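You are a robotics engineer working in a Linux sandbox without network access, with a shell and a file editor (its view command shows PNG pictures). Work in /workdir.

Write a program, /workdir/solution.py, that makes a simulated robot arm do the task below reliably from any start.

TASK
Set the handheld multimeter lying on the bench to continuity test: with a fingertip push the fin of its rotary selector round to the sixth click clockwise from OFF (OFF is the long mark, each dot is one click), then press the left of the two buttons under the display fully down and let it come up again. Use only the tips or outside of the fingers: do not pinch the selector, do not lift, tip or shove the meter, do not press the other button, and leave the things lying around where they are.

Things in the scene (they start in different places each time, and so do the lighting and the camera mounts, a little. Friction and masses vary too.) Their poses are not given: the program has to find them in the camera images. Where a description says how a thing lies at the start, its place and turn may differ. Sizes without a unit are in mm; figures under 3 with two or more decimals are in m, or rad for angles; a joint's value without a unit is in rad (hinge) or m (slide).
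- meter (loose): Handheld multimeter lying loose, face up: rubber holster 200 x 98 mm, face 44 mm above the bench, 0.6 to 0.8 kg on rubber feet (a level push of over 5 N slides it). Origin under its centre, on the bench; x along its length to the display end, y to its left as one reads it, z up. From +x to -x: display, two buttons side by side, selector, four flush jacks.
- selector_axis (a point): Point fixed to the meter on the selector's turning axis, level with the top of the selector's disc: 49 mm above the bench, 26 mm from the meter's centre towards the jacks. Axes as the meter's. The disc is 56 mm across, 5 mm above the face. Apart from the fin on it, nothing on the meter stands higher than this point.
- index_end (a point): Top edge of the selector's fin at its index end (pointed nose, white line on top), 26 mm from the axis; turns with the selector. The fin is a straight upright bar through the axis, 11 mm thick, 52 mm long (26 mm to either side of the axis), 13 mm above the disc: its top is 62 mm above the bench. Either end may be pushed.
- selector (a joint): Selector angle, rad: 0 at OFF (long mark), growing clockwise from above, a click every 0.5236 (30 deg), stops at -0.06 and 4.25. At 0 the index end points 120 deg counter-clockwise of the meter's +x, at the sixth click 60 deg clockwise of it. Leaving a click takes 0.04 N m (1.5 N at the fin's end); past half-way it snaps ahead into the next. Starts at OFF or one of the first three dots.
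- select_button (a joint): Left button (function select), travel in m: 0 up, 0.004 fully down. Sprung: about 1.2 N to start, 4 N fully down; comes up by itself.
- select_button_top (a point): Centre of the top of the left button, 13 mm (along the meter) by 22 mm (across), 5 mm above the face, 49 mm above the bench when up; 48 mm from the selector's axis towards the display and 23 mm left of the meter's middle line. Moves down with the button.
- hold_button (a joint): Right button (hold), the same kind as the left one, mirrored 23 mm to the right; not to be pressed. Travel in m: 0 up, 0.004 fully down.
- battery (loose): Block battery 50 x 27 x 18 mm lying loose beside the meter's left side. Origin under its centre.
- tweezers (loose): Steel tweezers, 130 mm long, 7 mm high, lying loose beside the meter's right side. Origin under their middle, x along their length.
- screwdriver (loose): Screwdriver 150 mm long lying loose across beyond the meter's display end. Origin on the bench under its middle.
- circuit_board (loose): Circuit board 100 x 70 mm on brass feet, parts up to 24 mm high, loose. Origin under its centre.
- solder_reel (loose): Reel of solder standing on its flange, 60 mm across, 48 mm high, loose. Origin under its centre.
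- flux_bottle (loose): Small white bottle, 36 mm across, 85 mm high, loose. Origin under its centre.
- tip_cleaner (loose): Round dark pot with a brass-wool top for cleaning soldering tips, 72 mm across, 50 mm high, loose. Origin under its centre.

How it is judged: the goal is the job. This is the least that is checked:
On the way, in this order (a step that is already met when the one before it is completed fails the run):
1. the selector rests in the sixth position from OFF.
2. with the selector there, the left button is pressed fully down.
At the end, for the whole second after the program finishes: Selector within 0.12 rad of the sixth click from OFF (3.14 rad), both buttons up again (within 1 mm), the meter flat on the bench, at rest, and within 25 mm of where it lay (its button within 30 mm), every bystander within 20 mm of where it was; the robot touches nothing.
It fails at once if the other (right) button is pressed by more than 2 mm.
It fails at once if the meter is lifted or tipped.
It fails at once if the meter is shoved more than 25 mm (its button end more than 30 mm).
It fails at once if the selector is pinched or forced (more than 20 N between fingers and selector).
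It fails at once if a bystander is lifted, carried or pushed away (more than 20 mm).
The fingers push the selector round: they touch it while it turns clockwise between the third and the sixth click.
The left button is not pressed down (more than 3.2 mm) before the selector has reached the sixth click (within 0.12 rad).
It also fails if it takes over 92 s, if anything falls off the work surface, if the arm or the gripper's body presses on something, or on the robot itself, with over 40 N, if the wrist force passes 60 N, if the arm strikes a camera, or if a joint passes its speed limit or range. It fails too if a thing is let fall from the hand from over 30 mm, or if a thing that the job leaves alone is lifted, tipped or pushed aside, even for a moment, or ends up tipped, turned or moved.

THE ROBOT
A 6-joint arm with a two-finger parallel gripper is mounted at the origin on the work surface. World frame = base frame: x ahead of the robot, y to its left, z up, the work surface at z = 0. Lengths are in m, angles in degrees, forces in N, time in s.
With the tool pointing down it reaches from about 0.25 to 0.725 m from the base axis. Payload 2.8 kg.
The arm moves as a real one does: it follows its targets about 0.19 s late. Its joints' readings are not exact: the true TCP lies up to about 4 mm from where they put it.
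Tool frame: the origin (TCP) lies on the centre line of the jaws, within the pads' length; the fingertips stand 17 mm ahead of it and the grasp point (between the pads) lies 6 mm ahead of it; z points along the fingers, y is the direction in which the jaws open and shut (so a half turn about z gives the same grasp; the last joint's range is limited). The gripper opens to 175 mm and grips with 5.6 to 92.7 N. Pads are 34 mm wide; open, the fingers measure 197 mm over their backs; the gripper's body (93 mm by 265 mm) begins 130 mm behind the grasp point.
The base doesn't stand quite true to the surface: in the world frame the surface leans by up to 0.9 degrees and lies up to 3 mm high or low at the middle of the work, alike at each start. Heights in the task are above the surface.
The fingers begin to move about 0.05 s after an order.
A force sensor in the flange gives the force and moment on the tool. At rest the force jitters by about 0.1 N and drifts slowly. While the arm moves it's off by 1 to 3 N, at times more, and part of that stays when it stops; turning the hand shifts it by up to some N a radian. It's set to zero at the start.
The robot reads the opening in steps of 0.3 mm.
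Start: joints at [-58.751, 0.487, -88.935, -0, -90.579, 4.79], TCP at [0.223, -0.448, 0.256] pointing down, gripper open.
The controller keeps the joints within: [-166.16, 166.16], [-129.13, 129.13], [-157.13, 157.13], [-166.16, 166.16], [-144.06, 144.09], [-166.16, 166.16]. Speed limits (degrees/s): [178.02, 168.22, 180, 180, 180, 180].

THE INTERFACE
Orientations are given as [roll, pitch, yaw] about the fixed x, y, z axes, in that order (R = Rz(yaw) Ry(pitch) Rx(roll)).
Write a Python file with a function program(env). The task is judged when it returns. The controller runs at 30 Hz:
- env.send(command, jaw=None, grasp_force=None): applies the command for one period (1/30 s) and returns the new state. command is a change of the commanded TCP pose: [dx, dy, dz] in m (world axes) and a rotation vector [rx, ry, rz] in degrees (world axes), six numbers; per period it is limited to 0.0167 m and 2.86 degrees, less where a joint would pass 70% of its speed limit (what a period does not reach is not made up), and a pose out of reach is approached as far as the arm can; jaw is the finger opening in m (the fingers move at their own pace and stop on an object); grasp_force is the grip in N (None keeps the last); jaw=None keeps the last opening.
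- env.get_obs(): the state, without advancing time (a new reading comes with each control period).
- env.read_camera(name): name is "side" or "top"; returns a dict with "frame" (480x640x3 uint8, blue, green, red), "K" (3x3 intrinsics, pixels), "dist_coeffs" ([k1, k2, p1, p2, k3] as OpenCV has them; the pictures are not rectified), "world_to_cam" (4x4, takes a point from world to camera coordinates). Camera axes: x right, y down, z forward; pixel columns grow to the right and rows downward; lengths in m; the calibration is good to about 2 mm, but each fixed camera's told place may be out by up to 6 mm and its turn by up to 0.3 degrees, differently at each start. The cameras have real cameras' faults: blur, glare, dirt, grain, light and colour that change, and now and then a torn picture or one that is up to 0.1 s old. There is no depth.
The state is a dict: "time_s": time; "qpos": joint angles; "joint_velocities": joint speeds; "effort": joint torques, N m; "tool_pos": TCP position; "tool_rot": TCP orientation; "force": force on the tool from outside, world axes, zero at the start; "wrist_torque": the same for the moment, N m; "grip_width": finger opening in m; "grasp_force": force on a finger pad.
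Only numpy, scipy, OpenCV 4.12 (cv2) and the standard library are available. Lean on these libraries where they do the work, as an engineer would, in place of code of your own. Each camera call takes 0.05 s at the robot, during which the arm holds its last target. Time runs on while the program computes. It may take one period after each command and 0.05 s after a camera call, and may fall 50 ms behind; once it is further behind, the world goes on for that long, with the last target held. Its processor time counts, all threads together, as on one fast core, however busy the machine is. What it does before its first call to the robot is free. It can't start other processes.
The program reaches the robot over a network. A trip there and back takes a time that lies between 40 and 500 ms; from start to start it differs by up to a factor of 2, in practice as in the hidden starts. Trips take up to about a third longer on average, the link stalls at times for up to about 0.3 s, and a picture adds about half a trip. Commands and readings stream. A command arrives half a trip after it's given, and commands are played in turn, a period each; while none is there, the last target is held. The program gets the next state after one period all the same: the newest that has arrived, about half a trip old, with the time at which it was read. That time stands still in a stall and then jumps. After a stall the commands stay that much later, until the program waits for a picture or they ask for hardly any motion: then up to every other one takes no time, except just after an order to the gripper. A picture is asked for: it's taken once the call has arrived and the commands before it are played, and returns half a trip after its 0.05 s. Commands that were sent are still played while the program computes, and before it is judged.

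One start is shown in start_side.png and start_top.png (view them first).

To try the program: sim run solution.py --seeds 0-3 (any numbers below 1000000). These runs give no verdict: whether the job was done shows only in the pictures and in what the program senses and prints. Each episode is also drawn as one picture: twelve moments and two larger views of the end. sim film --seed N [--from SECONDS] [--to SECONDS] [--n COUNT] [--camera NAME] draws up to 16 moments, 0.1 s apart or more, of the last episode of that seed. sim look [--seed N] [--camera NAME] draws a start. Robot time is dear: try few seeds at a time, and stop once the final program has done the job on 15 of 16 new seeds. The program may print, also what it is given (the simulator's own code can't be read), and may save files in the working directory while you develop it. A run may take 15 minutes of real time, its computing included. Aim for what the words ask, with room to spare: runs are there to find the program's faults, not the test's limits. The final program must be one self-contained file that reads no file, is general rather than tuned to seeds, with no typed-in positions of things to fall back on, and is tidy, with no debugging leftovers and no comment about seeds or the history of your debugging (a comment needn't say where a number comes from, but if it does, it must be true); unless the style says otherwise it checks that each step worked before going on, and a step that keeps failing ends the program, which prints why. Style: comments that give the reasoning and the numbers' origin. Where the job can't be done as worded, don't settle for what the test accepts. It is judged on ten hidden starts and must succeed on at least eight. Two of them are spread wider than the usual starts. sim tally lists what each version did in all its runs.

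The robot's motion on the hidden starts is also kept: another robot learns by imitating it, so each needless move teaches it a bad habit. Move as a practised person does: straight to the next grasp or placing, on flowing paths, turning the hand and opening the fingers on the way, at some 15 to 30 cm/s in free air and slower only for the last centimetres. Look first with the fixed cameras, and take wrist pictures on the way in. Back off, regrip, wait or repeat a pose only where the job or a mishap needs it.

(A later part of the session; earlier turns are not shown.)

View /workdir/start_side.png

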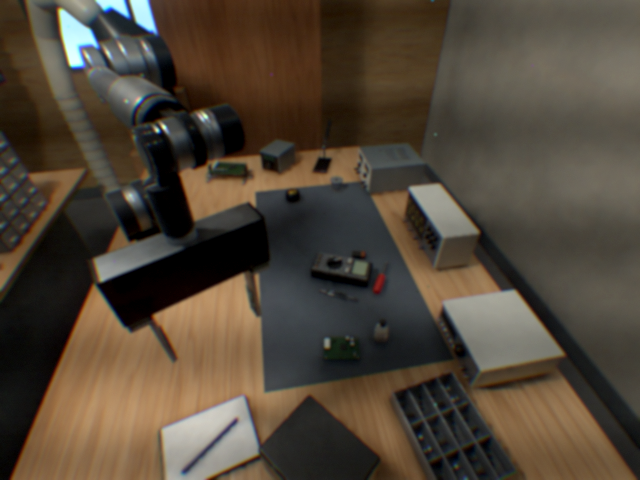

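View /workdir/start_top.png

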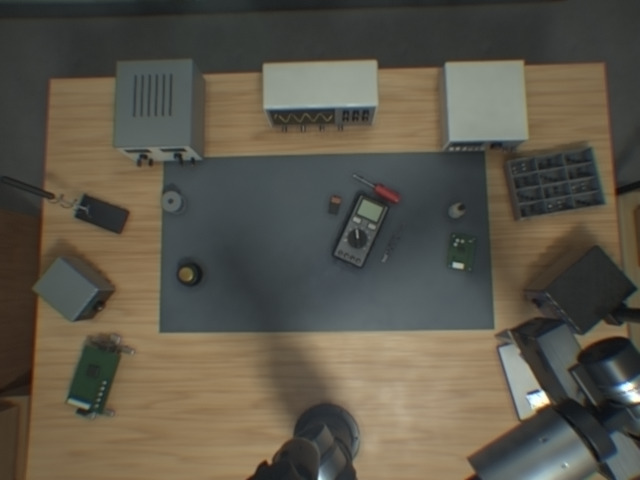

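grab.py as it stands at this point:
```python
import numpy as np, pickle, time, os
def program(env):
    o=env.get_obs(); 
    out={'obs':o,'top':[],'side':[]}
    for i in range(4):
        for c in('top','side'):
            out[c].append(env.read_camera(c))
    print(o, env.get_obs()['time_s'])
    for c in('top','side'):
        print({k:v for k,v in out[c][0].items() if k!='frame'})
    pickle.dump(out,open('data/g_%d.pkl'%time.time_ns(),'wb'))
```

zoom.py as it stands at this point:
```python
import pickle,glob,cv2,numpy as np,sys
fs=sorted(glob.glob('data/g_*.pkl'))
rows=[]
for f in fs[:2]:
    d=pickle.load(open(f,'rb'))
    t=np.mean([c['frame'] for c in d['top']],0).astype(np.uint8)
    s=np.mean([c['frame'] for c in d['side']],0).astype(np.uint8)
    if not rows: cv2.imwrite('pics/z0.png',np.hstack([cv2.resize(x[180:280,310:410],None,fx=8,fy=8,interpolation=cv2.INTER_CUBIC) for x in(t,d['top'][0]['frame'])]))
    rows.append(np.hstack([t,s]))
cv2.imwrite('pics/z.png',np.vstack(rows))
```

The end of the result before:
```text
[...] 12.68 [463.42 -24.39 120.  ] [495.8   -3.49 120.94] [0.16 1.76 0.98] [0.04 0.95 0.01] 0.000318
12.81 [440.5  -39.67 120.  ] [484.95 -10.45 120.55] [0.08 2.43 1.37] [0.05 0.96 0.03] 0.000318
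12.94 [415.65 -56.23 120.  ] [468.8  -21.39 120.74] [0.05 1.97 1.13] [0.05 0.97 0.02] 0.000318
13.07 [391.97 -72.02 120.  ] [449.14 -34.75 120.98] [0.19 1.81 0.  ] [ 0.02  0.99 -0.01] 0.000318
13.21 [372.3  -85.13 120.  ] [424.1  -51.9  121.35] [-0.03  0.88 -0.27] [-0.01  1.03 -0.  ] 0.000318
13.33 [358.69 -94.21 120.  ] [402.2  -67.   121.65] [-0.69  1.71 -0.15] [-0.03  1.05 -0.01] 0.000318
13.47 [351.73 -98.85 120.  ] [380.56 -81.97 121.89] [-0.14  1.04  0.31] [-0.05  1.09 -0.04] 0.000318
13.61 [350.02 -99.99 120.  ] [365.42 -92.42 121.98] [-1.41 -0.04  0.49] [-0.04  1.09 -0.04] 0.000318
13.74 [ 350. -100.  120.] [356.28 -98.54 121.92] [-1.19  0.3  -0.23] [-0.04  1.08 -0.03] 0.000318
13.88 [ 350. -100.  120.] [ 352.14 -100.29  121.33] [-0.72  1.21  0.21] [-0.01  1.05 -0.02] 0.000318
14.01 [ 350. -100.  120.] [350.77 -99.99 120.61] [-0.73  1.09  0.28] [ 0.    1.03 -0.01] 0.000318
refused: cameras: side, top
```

```bash
cd /workdir; cat > grab.py <<'E'
import pickle, time
def program(env):
    out={c:[env.read_camera(c)] for c in('top','side')}
    print(env.send([0]*6)['time_s'])
    pickle.dump(out,open('data/g_%d.pkl'%time.time_ns(),'wb'))
E
sim run grab.py --seeds 3-16 | grep -v -e peaks -e printed | paste - -
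cat > z2.py <<'E'
import pickle,glob,cv2,numpy as np
ims=[pickle.load(open(f,'rb'))['top'][0]['frame'][110:340,140:500] for f in sorted(glob.glob('data/g_*'))]
cv2.imwrite('pics/z.png',cv2.resize(np.vstack([np.hstack(ims[i:i+4]) for i in range(0,16,4)]),None,fx=1.3,fy=1.3))
E
python z2.py
```

View /workdir/pics/z.png

```text
seed 3: ran (2.38 s)	    0.8083
seed 4: ran (1.94 s)	    0.5
seed 5: ran (2.08 s)	    0.6
seed 6: ran (2.05 s)	    0.575
seed 7: ran (1.98 s)	    0.525
seed 8: ran (2.34 s)	    0.7833
seed 9: ran (2.12 s)	    0.6167
seed 10: ran (2.23 s)	    0.7083
seed 11: ran (2.38 s)	    0.8
seed 12: ran (1.97 s)	    0.5083
seed 13: ran (1.97 s)	    0.5167
seed 14: ran (1.92 s)	    0.475
seed 15: ran (2.34 s)	    0.7833
seed 16: ran (1.92 s)	    0.4833
seed 3 drawn, picture: /workdir/pics/film_17_3.png	seed 4 drawn, picture: /workdir/pics/film_17_4.png
seed 5 drawn, picture: /workdir/pics/film_17_5.png	seed 6 drawn, picture: /workdir/pics/film_17_6.png
seed 7 drawn, picture: /workdir/pics/film_17_7.png	seed 8 drawn, picture: /workdir/pics/film_17_8.png
seed 9 drawn, picture: /workdir/pics/film_17_9.png	seed 10 drawn, picture: /workdir/pics/film_17_10.png
seed 11 drawn, picture: /workdir/pics/film_17_11.png	seed 12 drawn, picture: /workdir/pics/film_17_12.png
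seed 13 drawn, picture: /workdir/pics/film_17_13.png	seed 14 drawn, picture: /workdir/pics/film_17_14.png
seed 15 drawn, picture: /workdir/pics/film_17_15.png	seed 16 drawn, picture: /workdir/pics/film_17_16.png
14 run
```

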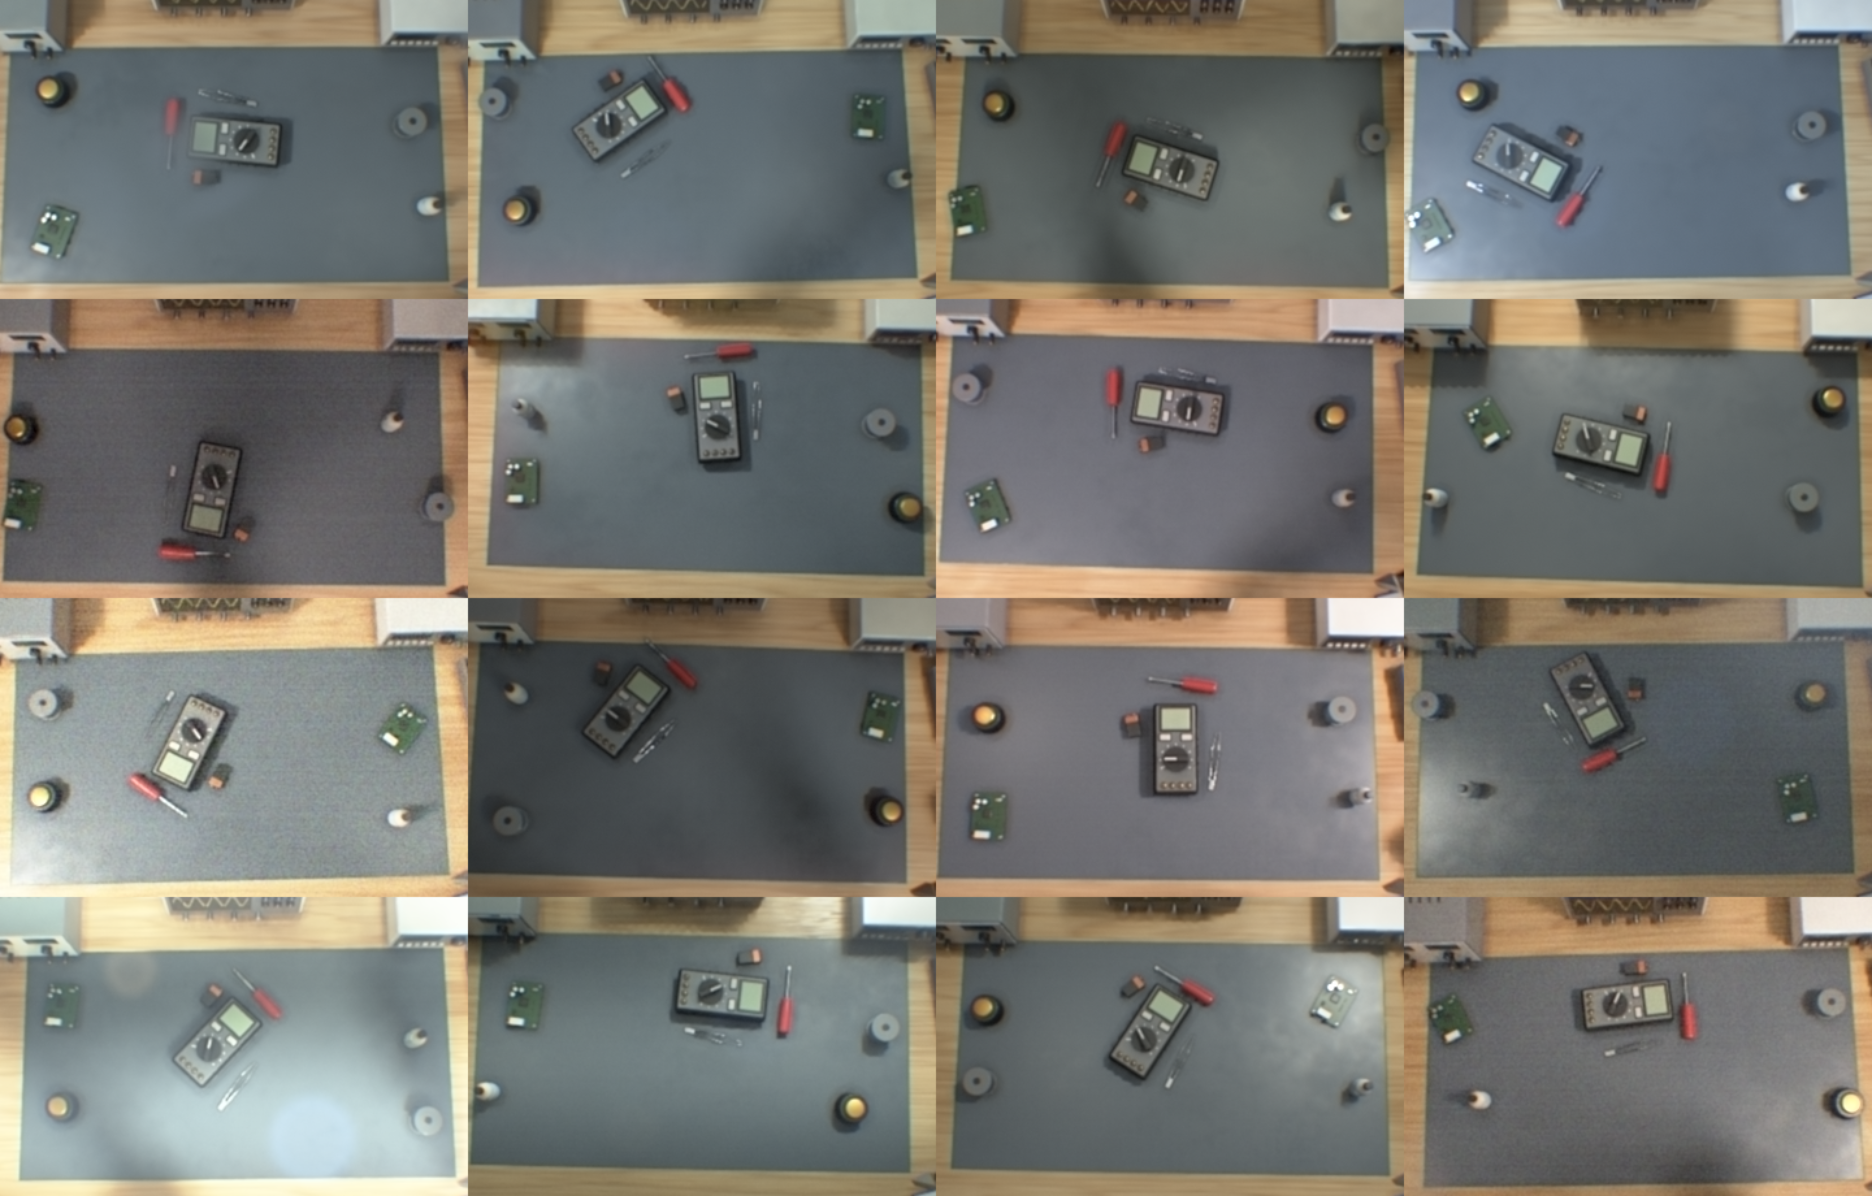

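```bash
cd /workdir; cat > vis.py <<'E'
import numpy as np, cv2, pickle, glob, time
def project(cam,P):
    T=cam['world_to_cam']; c=P@T[:3,:3].T+T[:3,3]; xy=c[...,:2]/c[...,2:]
    k=cam['dist_coeffs']; r2=(xy**2).sum(-1,keepdims=True)
    return xy*(1+k[0]*r2+k[1]*r2*r2)*np.diag(cam['K'])[:2]+cam['K'][:2,2]
def plan(cam,img,c,yaw,half,step,z):
    u,v=np.meshgrid(np.arange(-half[0],half[0]+step/2,step),np.arange(-half[1],half[1]+step/2,step))
    P=np.stack([c[0]+u*np.cos(yaw)-v*np.sin(yaw),c[1]+u*np.sin(yaw)+v*np.cos(yaw),0*u+z],-1)
    return cv2.remap(img,project(cam,P).astype(np.float32),None,cv2.INTER_CUBIC,borderMode=cv2.BORDER_REPLICATE)
def draw(half,step,blur):
    s=0.5
    x,y=np.meshgrid(np.arange(-half[0],half[0]+s/2,s),np.arange(-half[1],half[1]+s/2,s))
    im=np.full(x.shape,90,np.float32)
    def box(cx,cy,lx,ly,g): im[(abs(x-cx)<=lx/2)&(abs(y-cy)<=ly/2)]=g
    box(0,0,200,98,30);box(0,0,188,86,105);box(64,0,52,76,50);box(64,0,44,66,150)
    box(22,23,13,22,165);box(22,-23,13,22,165)
    im[np.hypot(x+26,y)<28]=50
    k=int(step/s)
    return cv2.GaussianBlur(im,(0,0),blur/s)[::k,::k].copy()
def find(cam):
    g=cv2.cvtColor(cam['frame'],cv2.COLOR_BGR2GRAY).astype(np.float32)
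    c=np.array([.5,0]);im=plan(cam,cv2.GaussianBlur(g,(0,0),.8),c,0,(.32,.48),.004,.044)
    t=draw((72+36,56),4,3); best=[]
    for a in range(0,360,6):
        M=cv2.getRotationMatrix2D((80,120),a,1);M[:,2]+=(60,20)
        r=cv2.matchTemplate(cv2.warpAffine(im,M,(281,281),borderMode=cv2.BORDER_REPLICATE),t,cv2.TM_CCOEFF_NORMED)
        _,m,_,l=cv2.minMaxLoc(r); p=cv2.invertAffineTransform(M)@[l[0]+27,l[1]+14,1]
        best.append((m,a,c+(p-[80,120])*.004))
    m,a,c=max(best,key=lambda b:b[0]);yaw=np.radians(a)
    return g,c,yaw,m
def refine(cam,g,c,yaw,t,z=.044):
    im=plan(cam,g,c,yaw,(.12,.07),.001,z)
    h=np.array(t.shape[::-1])//2
    W=np.float32([[1,0,120-h[0]],[0,1,70-h[1]]])
    cc,W=cv2.findTransformECC(t,im,W,cv2.MOTION_EUCLIDEAN,(3,40,1e-5),None,1)
    d=(W@[*h,1]-[120,70])*.001
    return c+[d[0]*np.cos(yaw)-d[1]*np.sin(yaw),d[0]*np.sin(yaw)+d[1]*np.cos(yaw)],yaw+np.arctan2(W[1,0],W[0,0]),cc
if __name__=='__main__':
    A=[];S=[]
    for f in sorted(glob.glob('data/g_*')):
        d=pickle.load(open(f,'rb'));cam=d['top'][0];t0=time.time()
        g,c,yaw,m=find(cam);t=draw((100,49),1,2.5)
        c,yaw,cc=refine(cam,g,c,yaw,t);t1=time.time()-t0
        s=d['side'][0];gs=cv2.cvtColor(s['frame'],cv2.COLOR_BGR2GRAY).astype(np.float32)
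        try: c2,y2,cc2=refine(s,gs,c,yaw,draw((96,45),1,4))
        except Exception: c2,y2,cc2=c,yaw,0
        print(c.round(4),round(np.degrees(yaw),1),round(m,2),round(cc,2),round(t1,2),'side',((c2-c)*1e3).round(1),round(np.degrees(y2-yaw),1),round(cc2,2))
        A.append(plan(cam,cam['frame'],c,yaw,(.11,.06),.0002,.044)[::-1]);S.append(plan(s,s['frame'],c2,y2,(.11,.06),.0005,.044)[::-1])
    m=np.mean(A,0);cv2.imwrite('data/mean.png',m); m=np.clip(m*1.4,0,255).astype(np.uint8).copy()
    for x in range(-100,101,10): cv2.line(m,(550+5*x,0),(550+5*x,15),(0,255,255)); cv2.putText(m,str(x),(540+5*x,28),0,.35,(0,255,255))
    for y in range(-50,51,10): cv2.line(m,(0,300-5*y),(15,300-5*y),(0,255,255)); cv2.putText(m,str(y),(18,303-5*y),0,.35,(0,255,255))
    cv2.imwrite('pics/z.png',m);cv2.imwrite('pics/z0.png',np.vstack([np.hstack(S[i:i+4]) for i in range(0,16,4)]))
E
python vis.py
```

View /workdir/pics/z.png

View /workdir/pics/z0.png

```text
[ 0.5951 -0.0206] 83.6 0.79 0.82 0.45 side [-6.4  2.4] 0.4 0.91
[0.642  0.1746] 305.2 0.87 0.9 0.4 side [  4.9 -10.8] -0.3 0.93
[ 0.5382 -0.0017] 72.9 0.79 0.83 0.43 side [1.2 3.1] 0.9 0.9
[0.5417 0.2349] 241.8 0.81 0.88 0.38 side [-2.   8.9] 0.2 0.81
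[0.4904 0.0242] 169.4 0.89 0.89 0.39 side [6.3 9.8] -1.3 0.88
[ 0.6281 -0.0224] 5.4 0.85 0.89 0.41 side [1.9 3.8] -0.6 0.86
[ 0.641  -0.0368] 82.4 0.88 0.9 0.39 side [ 0.1 15.2] 0.6 0.9
[0.5806 0.0868] 258.3 0.8 0.86 0.39 side [-0.8  9.4] 0.3 0.89
[0.5999 0.0836] 152.7 0.81 0.89 0.41 side [-12.1   6.6] -0.1 0.91
[0.6487 0.1398] 323.7 0.89 0.91 0.41 side [-2.3 -1.5] -0.4 0.93
[ 0.5723 -0.029 ] 0.5 0.87 0.87 0.41 side [-5.4  3.3] 2.0 0.93
[0.6827 0.1038] 207.3 0.83 0.89 0.39 side [-8.   5.6] -0.2 0.9
[0.5829 0.0386] 316.4 0.75 0.8 0.4 side [7.1 9. ] 2.0 0.91
[ 0.6678 -0.0553] 264.9 0.82 0.88 0.41 side [ 0.9 -3.8] 0.1 0.91
[0.5967 0.0497] 328.4 0.87 0.9 0.43 side [-1.1  1.2] 0.2 0.93
[0.6783 0.0192] 275.7 0.87 0.9 0.4 side [4.5 8.3] 0.8 0.92
[ WARN:0@10.895] global loadsave.cpp:1063 imwrite_ Unsupported depth image for selected encoder is fallbacked to CV_8U.
```

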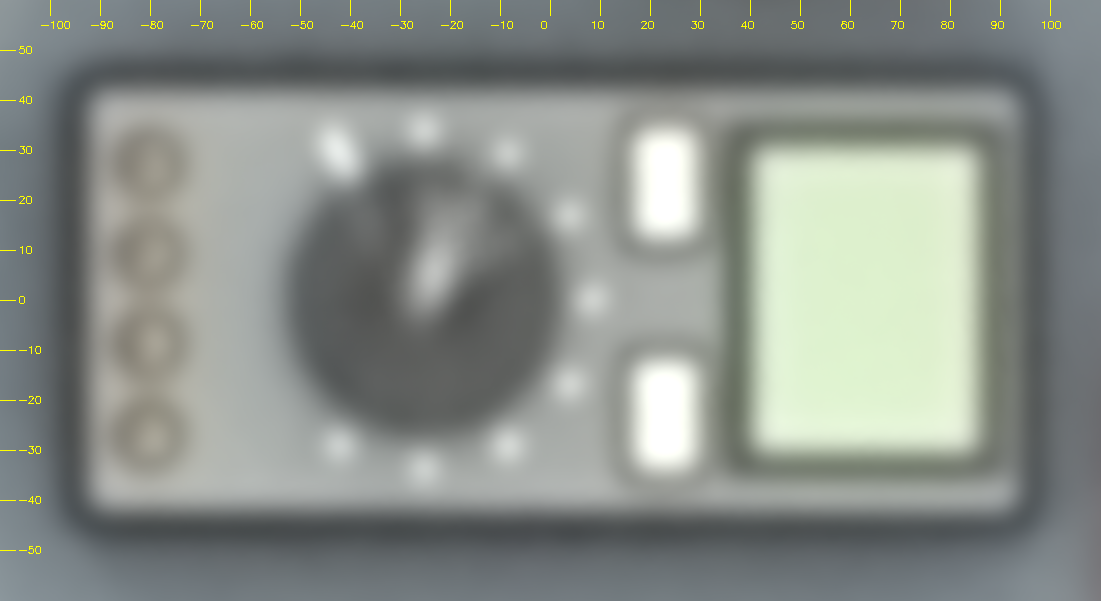

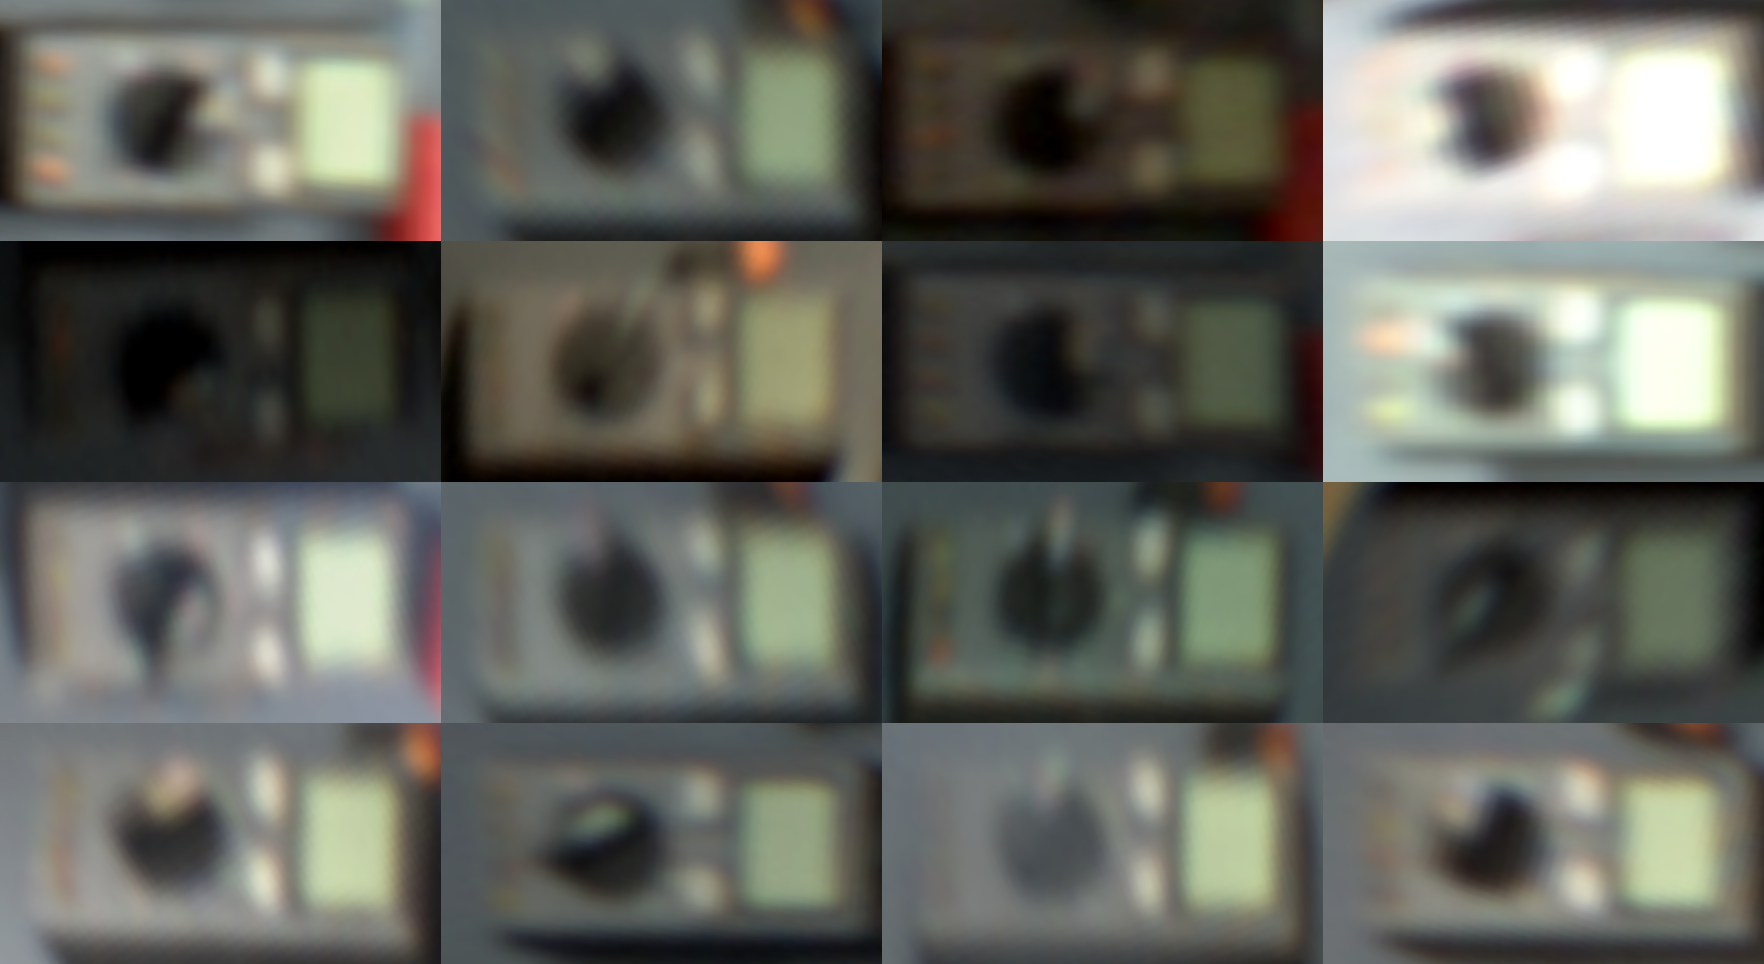

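```bash
cd /workdir; cat > exp2.py <<'E'
import numpy as np, pickle, time, cv2
from scipy.spatial.transform import Rotation as Rot
E
sed -n '2,/^if __name__/p' vis.py | sed '$d' >> exp2.py; cat >> exp2.py <<'E'
u=lambda a:np.array([np.cos(a),np.sin(a)])
t=lambda a:np.array([np.sin(a),-np.cos(a)])
rad=np.radians
def readsel(cam,g,ax,yaw):
    sc=[]
    for k in range(9):
        im=plan(cam,g,ax+u(yaw+rad(120-30*k))*.014,yaw+rad(120-30*k),(.009,.005),.001,.062)
        sc.append(im[4:7].mean()-im[[0,-1]].mean())
    return int(np.argmax(sc)),np.round(sc)
def program(env):
    cam=env.read_camera('top'); s=env.read_camera('side')
    g,c,yaw,m=find(cam); c,yaw,cc=refine(cam,g,c,yaw,draw((100,49),1,2.5))
    c2,y2,cc2=refine(s,cv2.cvtColor(s['frame'],cv2.COLOR_BGR2GRAY).astype(np.float32),c,yaw,draw((96,45),1,4))
    k,sc=readsel(cam,g,c-.025*u(yaw),yaw); print(c,c2,np.degrees(yaw),k,sc)
    ct=c; c=c+(c2-c-[0,.004])*.4; ax=c-.025*u(yaw)
    o=env.send(np.zeros(6)); log=[]
    st={'p':np.r_[o['tool_pos'],rad(o['tool_rot'][2])],'tag':''}
    def step(q):
        d=q-st['p'];st['p']=q.copy();o=env.send(np.r_[d[:3],0,0,np.degrees(d[3])],jaw=0.,grasp_force=30);log.append((st['tag'],q.copy(),o));return o
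    def go(q,T):
        p=st['p'];n=int(T*30)
        for i in range(1,n+1): step(p+(np.array(q)-p)*(1-np.cos(np.pi*i/n))/2)
    def hold(n): return np.mean([step(st['p'])['force'] for i in range(n)][n//2:],0)
    q1=np.arctan2(ax[1],ax[0])
    psi0=yaw+rad(300); mid=psi0-rad(15+(30*k+170)/2)
    psi0-=np.pi*0; off=np.round((q1-mid)/np.pi)*np.pi
    def pose(th,z,back=0):
        psi=psi0-th; gm=psi-rad(15)
        return np.r_[ax+.026*u(psi)-.0055*t(psi)+.003*u(gm)-(.011+back)*t(gm),z,gm+off]
    def probe(depth):
        f0=hold(24); zfree=st['p'][2]; F=[]
        while True:
            q=st['p'].copy();q[2]=max(q[2]-.00012,zfree-depth);o=step(q);F.append(o['force'][2]-f0[2])
            f=np.mean(F[-3:])
            if f>1.0: return o['tool_pos'][2]
            if f<.5: zfree=o['tool_pos'][2]
            if len(F)>400: return None
    b=c+.025*u(yaw)+.019*u(yaw+np.pi/2); pe=pose(rad(172),0); gb=yaw+np.pi/2; gb+=np.round((pe[3]-gb)/np.pi)*np.pi
    go(np.r_[b,.11,gb],4); go(np.r_[b,.078,gb],.8); st['tag']='probe'
    z=probe(.003); print('button z',z-.017); st['tag']=''
    go(np.r_[b,.1,gb],.6)
    z=z+.0065
    go(pose(rad(30*k),.1,.013),3); go(pose(rad(30*k),z,.013),1.2); st['tag']='wait'; hold(15); st['tag']='push'
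    for x in np.linspace(.013,0,26): step(pose(rad(30*k),z,x))
    for th in np.arange(30*k,174,1.1): step(pose(rad(th),z))
    hold(15); st['tag']=''
    q=st['p'].copy();q[2]=.1;go(q,.6);go(np.r_[b,.1,gb],.8);go(np.r_[b,z-.003,gb],.8);st['tag']='press';hold(20)
    f0=hold(6)
    while st['p'][2]>z-.0065-.007:
        q=st['p'].copy();q[2]-=.00005
        if step(q)['force'][2]-f0[2]>8: break
    hold(15);st['tag']='';go(np.r_[b,.13,gb],.8);go(np.r_[b-[.18,0],.2,gb],1.3);hold(10)
    cam2=env.read_camera('top');g=cv2.cvtColor(cam2['frame'],cv2.COLOR_BGR2GRAY).astype(np.float32)
    try:
        c3,y3,_=refine(cam2,g,ct,yaw,draw((100,49),1,2.5));print('moved',c3-ct,y3-yaw,readsel(cam2,g,c3-.025*u(y3),y3))
    except Exception as e: print(e)
    pickle.dump(dict(log=log,ax=ax,yaw=yaw,k=k,ct=ct,cs=c2,cam=cam,cam2=cam2,off=off),open('data/e2_%d.pkl'%time.time_ns(),'wb'))
E
sim run exp2.py --seeds 0-2
cat > plot.py <<'E'
import numpy as np,cv2
def plot(series,title='',W=900,H=300,yl=None):
    im=np.full((H,W,3),255,np.uint8)
    X=np.concatenate([s[0] for s in series]);Y=np.concatenate([s[1] for s in series])
    x0,x1=X.min(),X.max();y0,y1=yl or (Y.min(),Y.max())
    fx=lambda x:40+(x-x0)/(x1-x0+1e-9)*(W-50);fy=lambda y:H-20-(y-y0)/(y1-y0+1e-9)*(H-40)
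    def ticks(a,b,n):
        s=10**np.floor(np.log10((b-a)/n));s*=[m for m in(1,2,5,10) if (b-a)/s/m<=n][0];return np.arange(np.ceil(a/s)*s,b,s)
    for x in ticks(x0,x1,20): cv2.line(im,(int(fx(x)),0),(int(fx(x)),H-20),(225,)*3);cv2.putText(im,'%g'%round(x,4),(int(fx(x))-8,H-5),0,.35,(0,0,0))
    for y in ticks(y0,y1,10): cv2.line(im,(40,int(fy(y))),(W,int(fy(y))),(225,)*3);cv2.putText(im,'%g'%round(y,4),(2,int(fy(y))+3),0,.35,(0,0,0))
    for s,c in zip(series,[(255,0,0),(0,0,255),(0,160,0),(160,160,160),(0,160,200)]): cv2.polylines(im,[np.c_[fx(s[0]),fy(s[1])].astype(np.int32)],False,c,1,cv2.LINE_AA)
    cv2.putText(im,title,(50,14),0,.45,(0,0,0));return im
E
cat > a2.py <<'E'
import pickle,glob,numpy as np,cv2
from plot import plot
rows=[]
for f in sorted(glob.glob('data/e2_*'))[-3:]:
    d=pickle.load(open(f,'rb'));L=d['log']
    g=lambda tag,k:np.array([o[k] for t,q,o in L if t==tag])
    T=g('push','wrist_torque')-g('wait','wrist_torque')[-8:].mean(0);F=g('push','force')-g('wait','force')[-8:].mean(0);y=np.radians(g('push','tool_rot')[:,2])-d['off']
    tt=np.c_[np.sin(y),-np.cos(y)];uu=np.c_[np.cos(y),np.sin(y)];FT=np.c_[-T[:,1],T[:,0]]/.25;t=g('push','time_s')
    a=plot([(t,-(FT*tt).sum(1)),(t,(FT*uu).sum(1)),(t,F[:,2]),(t,-(F[:,:2]*tt).sum(1))],'k=%d normal, along, Fz, rawFn'%d['k'],W=1200,H=400)
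    z=g('press','tool_pos')[:,2]*1e3-17;zc=np.array([q[2] for t,q,o in L if t=='press'])*1e3-17;fz=g('press','force')[:,2]
    rows.append(np.hstack([a,plot([(z,fz),(zc,fz)],'Fz vs z, cmd z',W=700,H=400)]))
cv2.imwrite('pics/z.png',np.vstack(rows))
E
python a2.py
```

View /workdir/pics/z.png

```text
seed 0: ran (33.69 s, 0.05 s of it while the program computed)
  peaks (forces smoothed over 0.04 s; joint_speed as a share of its limit): {'wrist_N': 12.59, 'joint_speed': 0.41}
  printed:
    [ 0.59514293 -0.02058207] [ 0.58876504 -0.01815476] 83.63773525079814 2 [ -7. -13.  87. -18.  -4.  -1.  -1.  -3.   9.]
    button z 0.051549236102396936
    moved [0.00072704 0.00183723] 0.0011922715930268168 (5, array([ -2.,  -2.,  -0.,  -4., -16.,  74.,  -9.,  -5.,  -2.],
          dtype=float32))
seed 1: ran (33.17 s, 0.05 s of it while the program computed)
  peaks (forces smoothed over 0.04 s; joint_speed as a share of its limit): {'wrist_N': 11.64, 'joint_speed': 0.39}
  printed:
    [0.64201945 0.17463819] [0.64690834 0.16388007] 305.2129272064184 2 [ -4. -12.  80. -14.  -5.  -1.  -1.  -1.   7.]
    button z 0.05345153219589277
    moved [-4.21981576e-05  7.53856694e-04] -0.0296818595379591 (3, array([ 1., -2.,  1.,  4.,  0., -0.,  0.,  0.,  1.], dtype=float32))
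seed 2: ran (34.88 s)
  peaks (forces smoothed over 0.04 s; joint_speed as a share of its limit): {'wrist_N': 12.07, 'joint_speed': 0.47}
  printed:
    [0.60604634 0.12436441] [0.60418179 0.13446294] 208.30596879809065 0 [ 76. -19.  -4.  -1.  -1.  -1.   5.  -0.  -2.]
    button z 0.0520434992320265
    moved [ 0.00043877 -0.00227824] 0.016341108828783035 (5, array([ -1.,  -4.,  -2.,  -4., -20.,  65.,  -8.,  -4.,   2.],
          dtype=float32))
seed 0 drawn, picture: /workdir/pics/film_20_0.png
seed 1 drawn, picture: /workdir/pics/film_20_1.png
seed 2 drawn, picture: /workdir/pics/film_20_2.png
3 run
```

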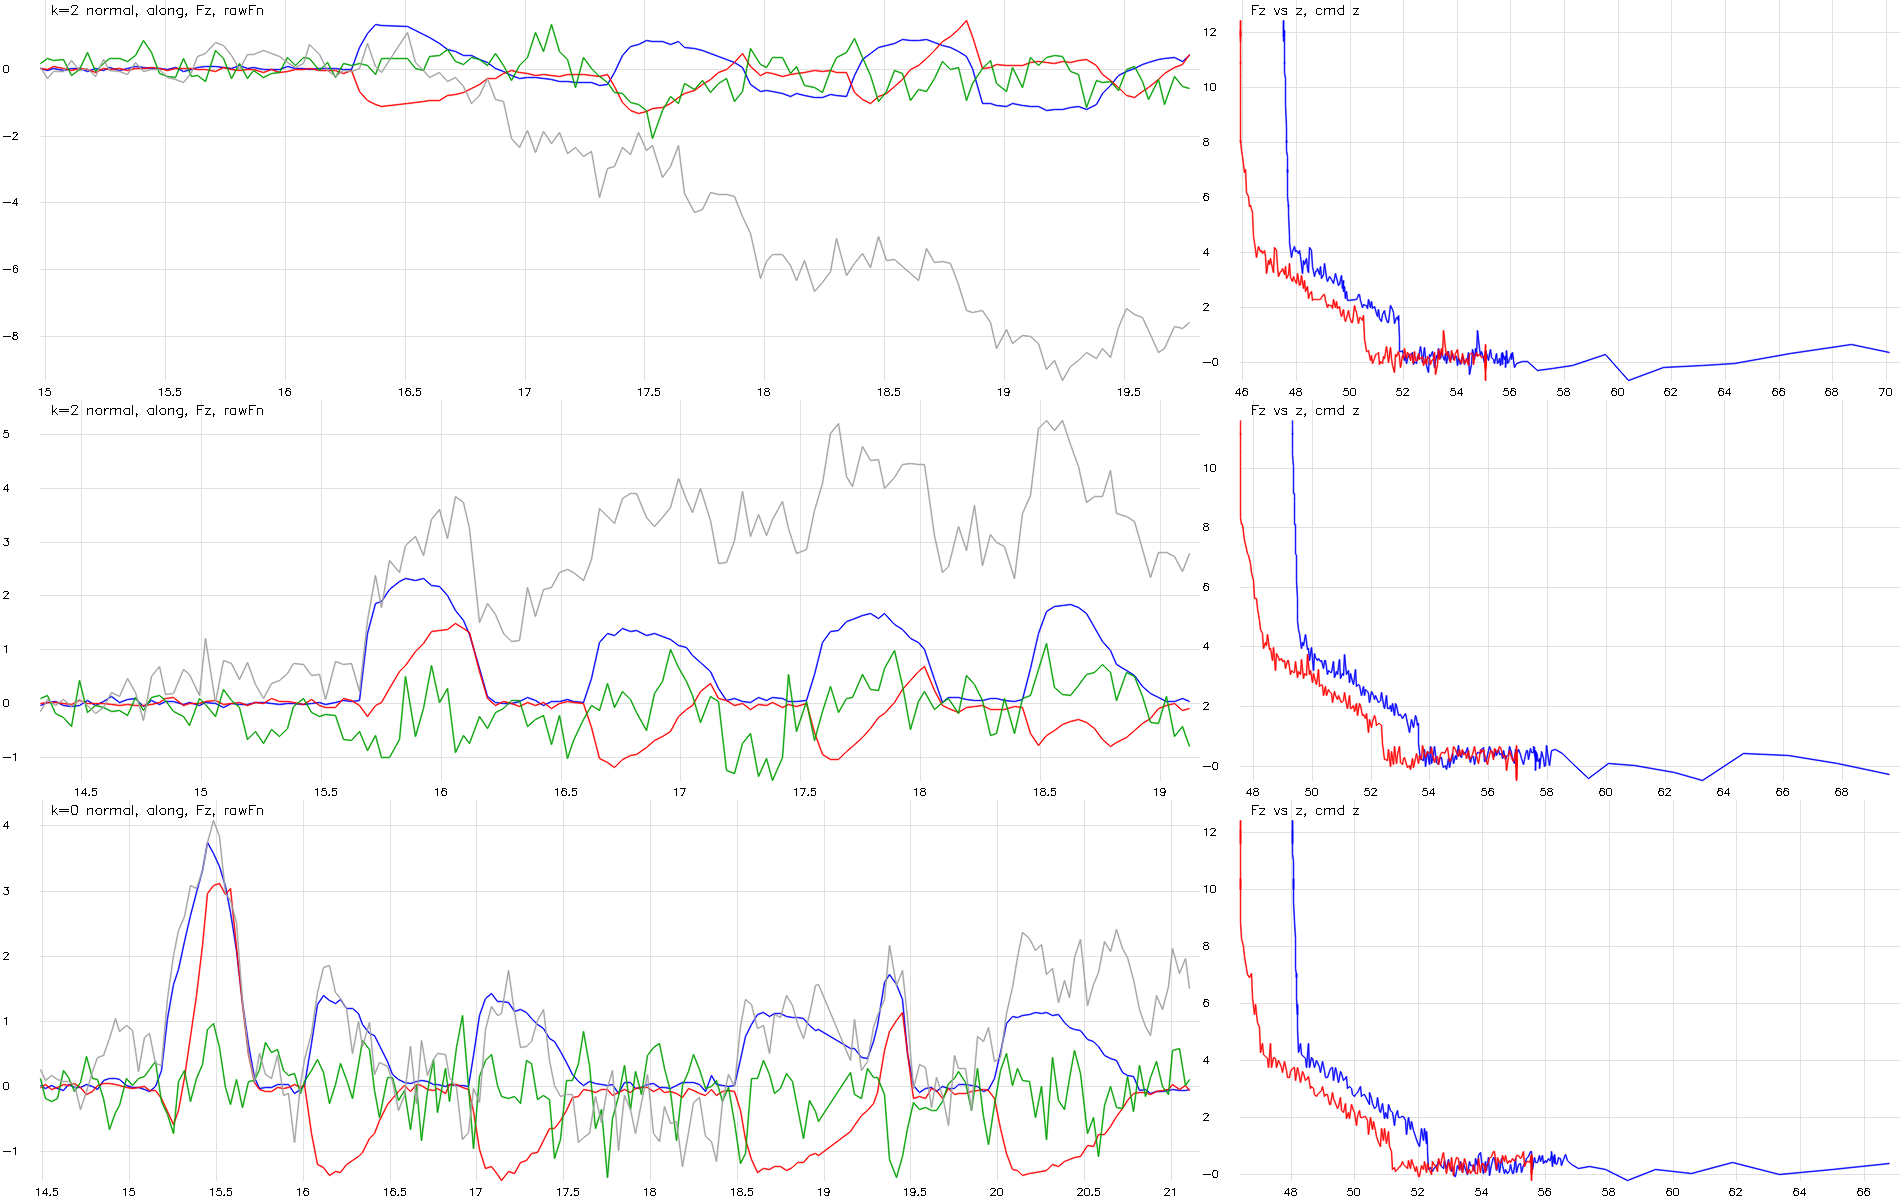

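```bash
cd /workdir; cat > a3.py <<'E'
import pickle,glob,numpy as np,cv2
np.set_printoptions(precision=1,suppress=True,linewidth=200)
u=lambda a:np.array([np.cos(a),np.sin(a)])
t=lambda a:np.array([np.sin(a),-np.cos(a)])
for f in sorted(glob.glob('data/e2_*')):
    d=pickle.load(open(f,'rb'));L=d['log']
    g=lambda tag,k:np.array([o[k] for t,q,o in L if t==tag])
    T=g('push','wrist_torque')-g('wait','wrist_torque')[-8:].mean(0);y=np.unwrap(np.radians(g('push','tool_rot')[:,2]))-d['off'];P=g('push','tool_pos')
    Fn=-(np.c_[-T[:,1],T[:,0]]/.25*t(y).T).sum(1);k=d['k'];last=-99;A=[];B=[]
    print('axis',d['ax']*1e3,'side-top',(d['cs']-d['ct'])*1e3,'used-top',(d['ax']+.025*u(d['yaw'])-d['ct'])*1e3,'tilt',g('push','tool_rot')[[0,-1]])
    for i in range(3,len(T)-2):
        if Fn[i+1]-Fn[i-2]>.5 and Fn[i]-Fn[i-2]>.15 and np.ptp(Fn[i-4:i-1])<.25 and i-last>20:
            last=i;psi=d['yaw']+np.radians(300-30*k);cn=.026*u(psi)-.0055*t(psi);r=P[i-1,:2]-d['ax']-cn
            b=(np.degrees(psi-y[i])+180)%360-180
            print(k,'beta %.0f'%b,'gap %.1f along %.1f'%(-r@t(y[i])*1e3,r@u(y[i])*1e3),t(y[i])*10);k+=1;A.append([*-t(y[i]),1]);B.append(-r@t(y[i])*1e3)
    A=np.array(A);B=np.array(B);x=np.linalg.lstsq(A,B)[0];print('fit',x,A@x-B)
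    for h in(7,9,11): x=np.linalg.lstsq(A[:,:2],B-h)[0];print(h,x,A[:,:2]@x+h-B)
E
python a3.py; python - <<'E'
import cv2
im=cv2.imread('/workdir/pics/film_20_2.png');print(im.shape)
cv2.imwrite('/workdir/pics/z.png',cv2.resize(im[930:1030,270:390],None,fx=8,fy=8,interpolation=cv2.INTER_CUBIC) if 0 else cv2.resize(cv2.imread('/workdir/pics/film_3_2.png')[935:1005,290:370],None,fx=10,fy=10,interpolation=cv2.INTER_CUBIC))
E
```

View /workdir/pics/z.png

View /workdir/pics/film_20_1.png

```text
axis [589.8 -46.1] side-top [-6.4  2.4] used-top [-2.6 -0.6] tilt [[-180.     0.   128.6]
 [ 180.    -0.    16.4]]
2 beta 17 gap 10.8 along 3.5 [-8.  -5.9]
3 beta 19 gap 9.7 along 3.8 [-10.   -0.7]
4 beta 22 gap 8.7 along 4.5 [-8.8  4.8]
5 beta 27 gap 8.7 along 6.5 [-4.5  8.9]
fit [-1.2  1.8 10.7] [ 0.  -0.1  0.1 -0. ]
7 [3.1 0.7] [-0.8  0.5  0.7 -0.9]
9 [0.8 1.3] [-0.4  0.2  0.4 -0.4]
11 [-1.5  1.8] [ 0.1 -0.1  0.   0. ]
axis [629.6 189.2] side-top [  4.9 -10.8] used-top [ 2.  -5.9] tilt [[ 180.    -0.    -9.8]
 [-180.    -0.  -122.4]]
2 beta 19 gap 10.3 along 2.9 [2.3 9.7]
3 beta 19 gap 9.8 along 3.0 [6.9 7.2]
4 beta 20 gap 9.3 along 3.2 [9.6 2.7]
5 beta 19 gap 9.3 along 3.3 [ 9.7 -2.5]
fit [ 1.2 -0.1 10.5] [ 0. -0.  0. -0.]
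7 [-2.3 -2.3] [-0.6  0.4  0.5 -0.6]
9 [-0.3 -1. ] [-0.3  0.2  0.2 -0.3]
11 [1.7 0.2] [ 0.1 -0.1 -0.   0.1]
axis [627.3 138.7] side-top [-1.9 10.1] used-top [-0.7  2.4] tilt [[ 180.     0.   121.6]
 [-179.9   -0.   -50.5]]
0 beta 27 gap 18.5 along -1.4 [8.5 5.3]
1 beta 8 gap 18.0 along -4.7 [9.4 3.4]
2 beta 9 gap 17.5 along -3.7 [ 9.8 -1.9]
3 beta 30 gap 13.0 along 2.9 [ 4.8 -8.8]
4 beta 23 gap 15.4 along 0.4 [  0.9 -10. ]
5 beta 14 gap 18.1 along -2.9 [-2.7 -9.6]
fit [ 3.9 -4.4 20.3] [ 0.8  0.1 -1.8  1.6  0.2 -0.9]
7 [-11.5   6.5] [-5.1 -2.4  2.   5.3 -0.9 -7.9]
9 [-9.2  4.9] [-4.3 -2.   1.4  4.7 -0.7 -6.9]
11 [-6.9  3.2] [-3.4 -1.6  0.9  4.2 -0.5 -5.8]
(1125, 1200, 3)
```

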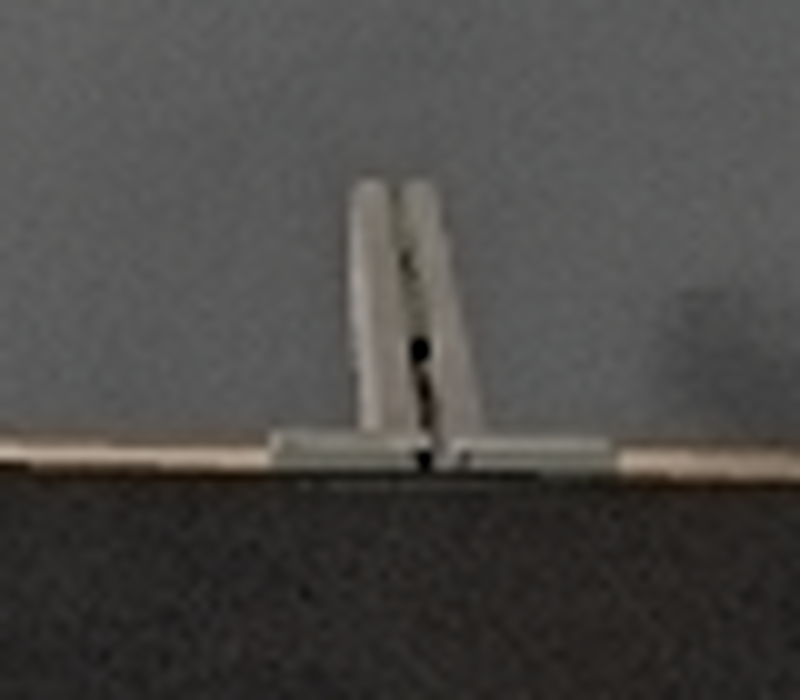

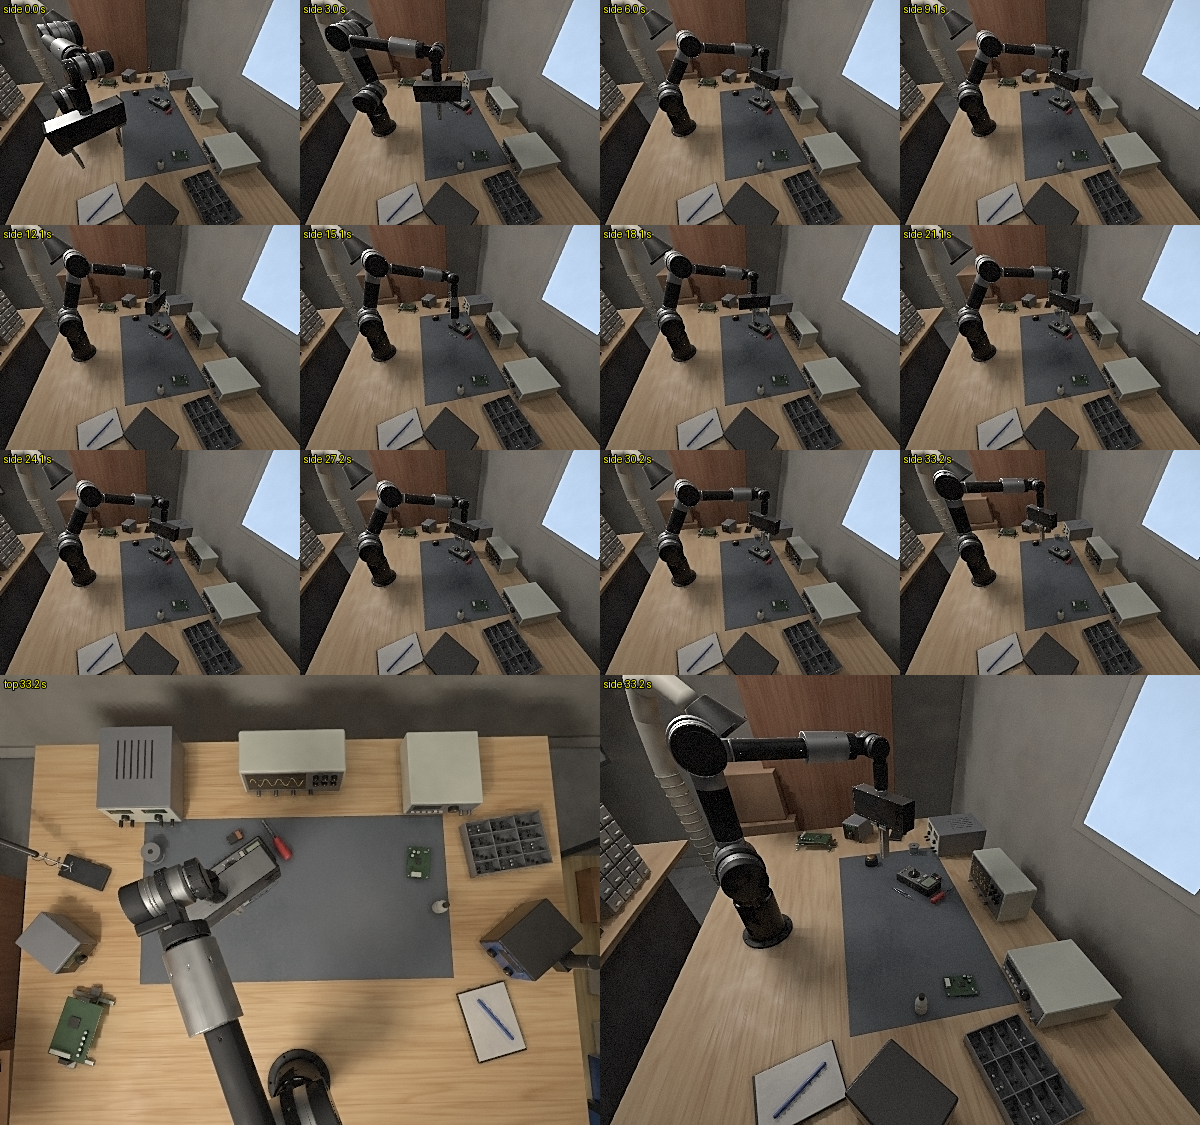

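```bash
cd /workdir; cat > a4.py <<'E'
import pickle,glob,numpy as np,cv2
np.set_printoptions(precision=1,suppress=True,linewidth=200)
u=lambda a:np.array([np.cos(a),np.sin(a)])
t=lambda a:np.array([np.sin(a),-np.cos(a)])
d=pickle.load(open(sorted(glob.glob('data/e2_*'))[2],'rb'));L=d['log']
g=lambda tag,k:np.array([o[k] for t,q,o in L if t==tag])
y=np.unwrap(np.radians(g('push','tool_rot')[:,2]))-d['off'];P=g('push','tool_pos');tm=g('push','time_s');T=g('push','wrist_torque')
print(np.diff(tm).round(3).max(), g('push','qpos')[[0,-1]])
A=[];B=[]
for k,tt in enumerate([15.22,16.02,16.97,18.5,20.0]):
    i=np.argmin(abs(tm-tt));psi=d['yaw']+np.radians(300-30*k);cn=.026*u(psi)-.0055*t(psi);r=P[i,:2]-d['ax']-cn
    print(k,'beta %.0f'%((np.degrees(psi-y[i])+180)%360-180),'gap %.1f along %.1f'%(-r@t(y[i])*1e3,r@u(y[i])*1e3),t(y[i])*10);A.append(-t(y[i]));B.append(-r@t(y[i])*1e3-10.6)
A=np.array(A);B=np.array(B);x=np.linalg.lstsq(A,B)[0];print(x,A@x-B, [ (x@u(a)).round(1) for a in y[::30]])
print(g('push','tool_pos')[::10,2]*1e3)
print((T[::3,2]*100))
E
python a4.py
```

```text
0.183 [[  16.9   20.8  -87.    -0.   -72.2 -104.8]
 [  15.5   33.7  -69.8   -0.   -76.4   66.1]]
0 beta 27 gap 17.7 along -1.2 [8.5 5.3]
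1 beta 7 gap 18.1 along -4.2 [9.3 3.6]
2 beta 9 gap 17.1 along -3.1 [ 9.8 -1.9]
3 beta 28 gap 12.9 along 3.2 [ 5.  -8.7]
4 beta 43 gap 7.6 along 6.3 [-2.6 -9.7]
[-7.2 -1.5] [-0.2 -0.2  0.3 -0.  -0.2] [np.float64(2.5), np.float64(2.5), np.float64(-0.7), np.float64(-4.6), np.float64(-7.0), np.float64(-7.2), np.float64(-5.4)]
[76.3 75.6 75.7 75.8 76.5 76.4 76.4 76.5 76.4 76.4 76.5 76.5 76.5 76.4 76.4 76.6 76.4 76.3 76.4 76.4]
[ 2.8  4.8  2.6  5.   2.2  4.1  3.3  4.5  2.9  5.7  6.4  7.5  4.8  2.1  2.1  2.3  0.6  1.4 -0.1  2.2  0.6  2.1  2.2  3.2  0.3  2.1 -0.9  0.9 -0.8 -0.1  0.   1.2 -0.8 -0.8  0.8  1.   2.5  1.1  0.9
  2.1 -0.6 -1.3 -1.1 -2.8 -2.4 -3.5 -3.5 -0.9 -1.2  0.9 -0.4 -3.4 -1.4 -1.  -0.2 -0.7 -3.3 -3.6 -3.8 -2.1 -1.9 -1.7 -0.5 -0.6 -1.8 -2.1 -1.1]
```

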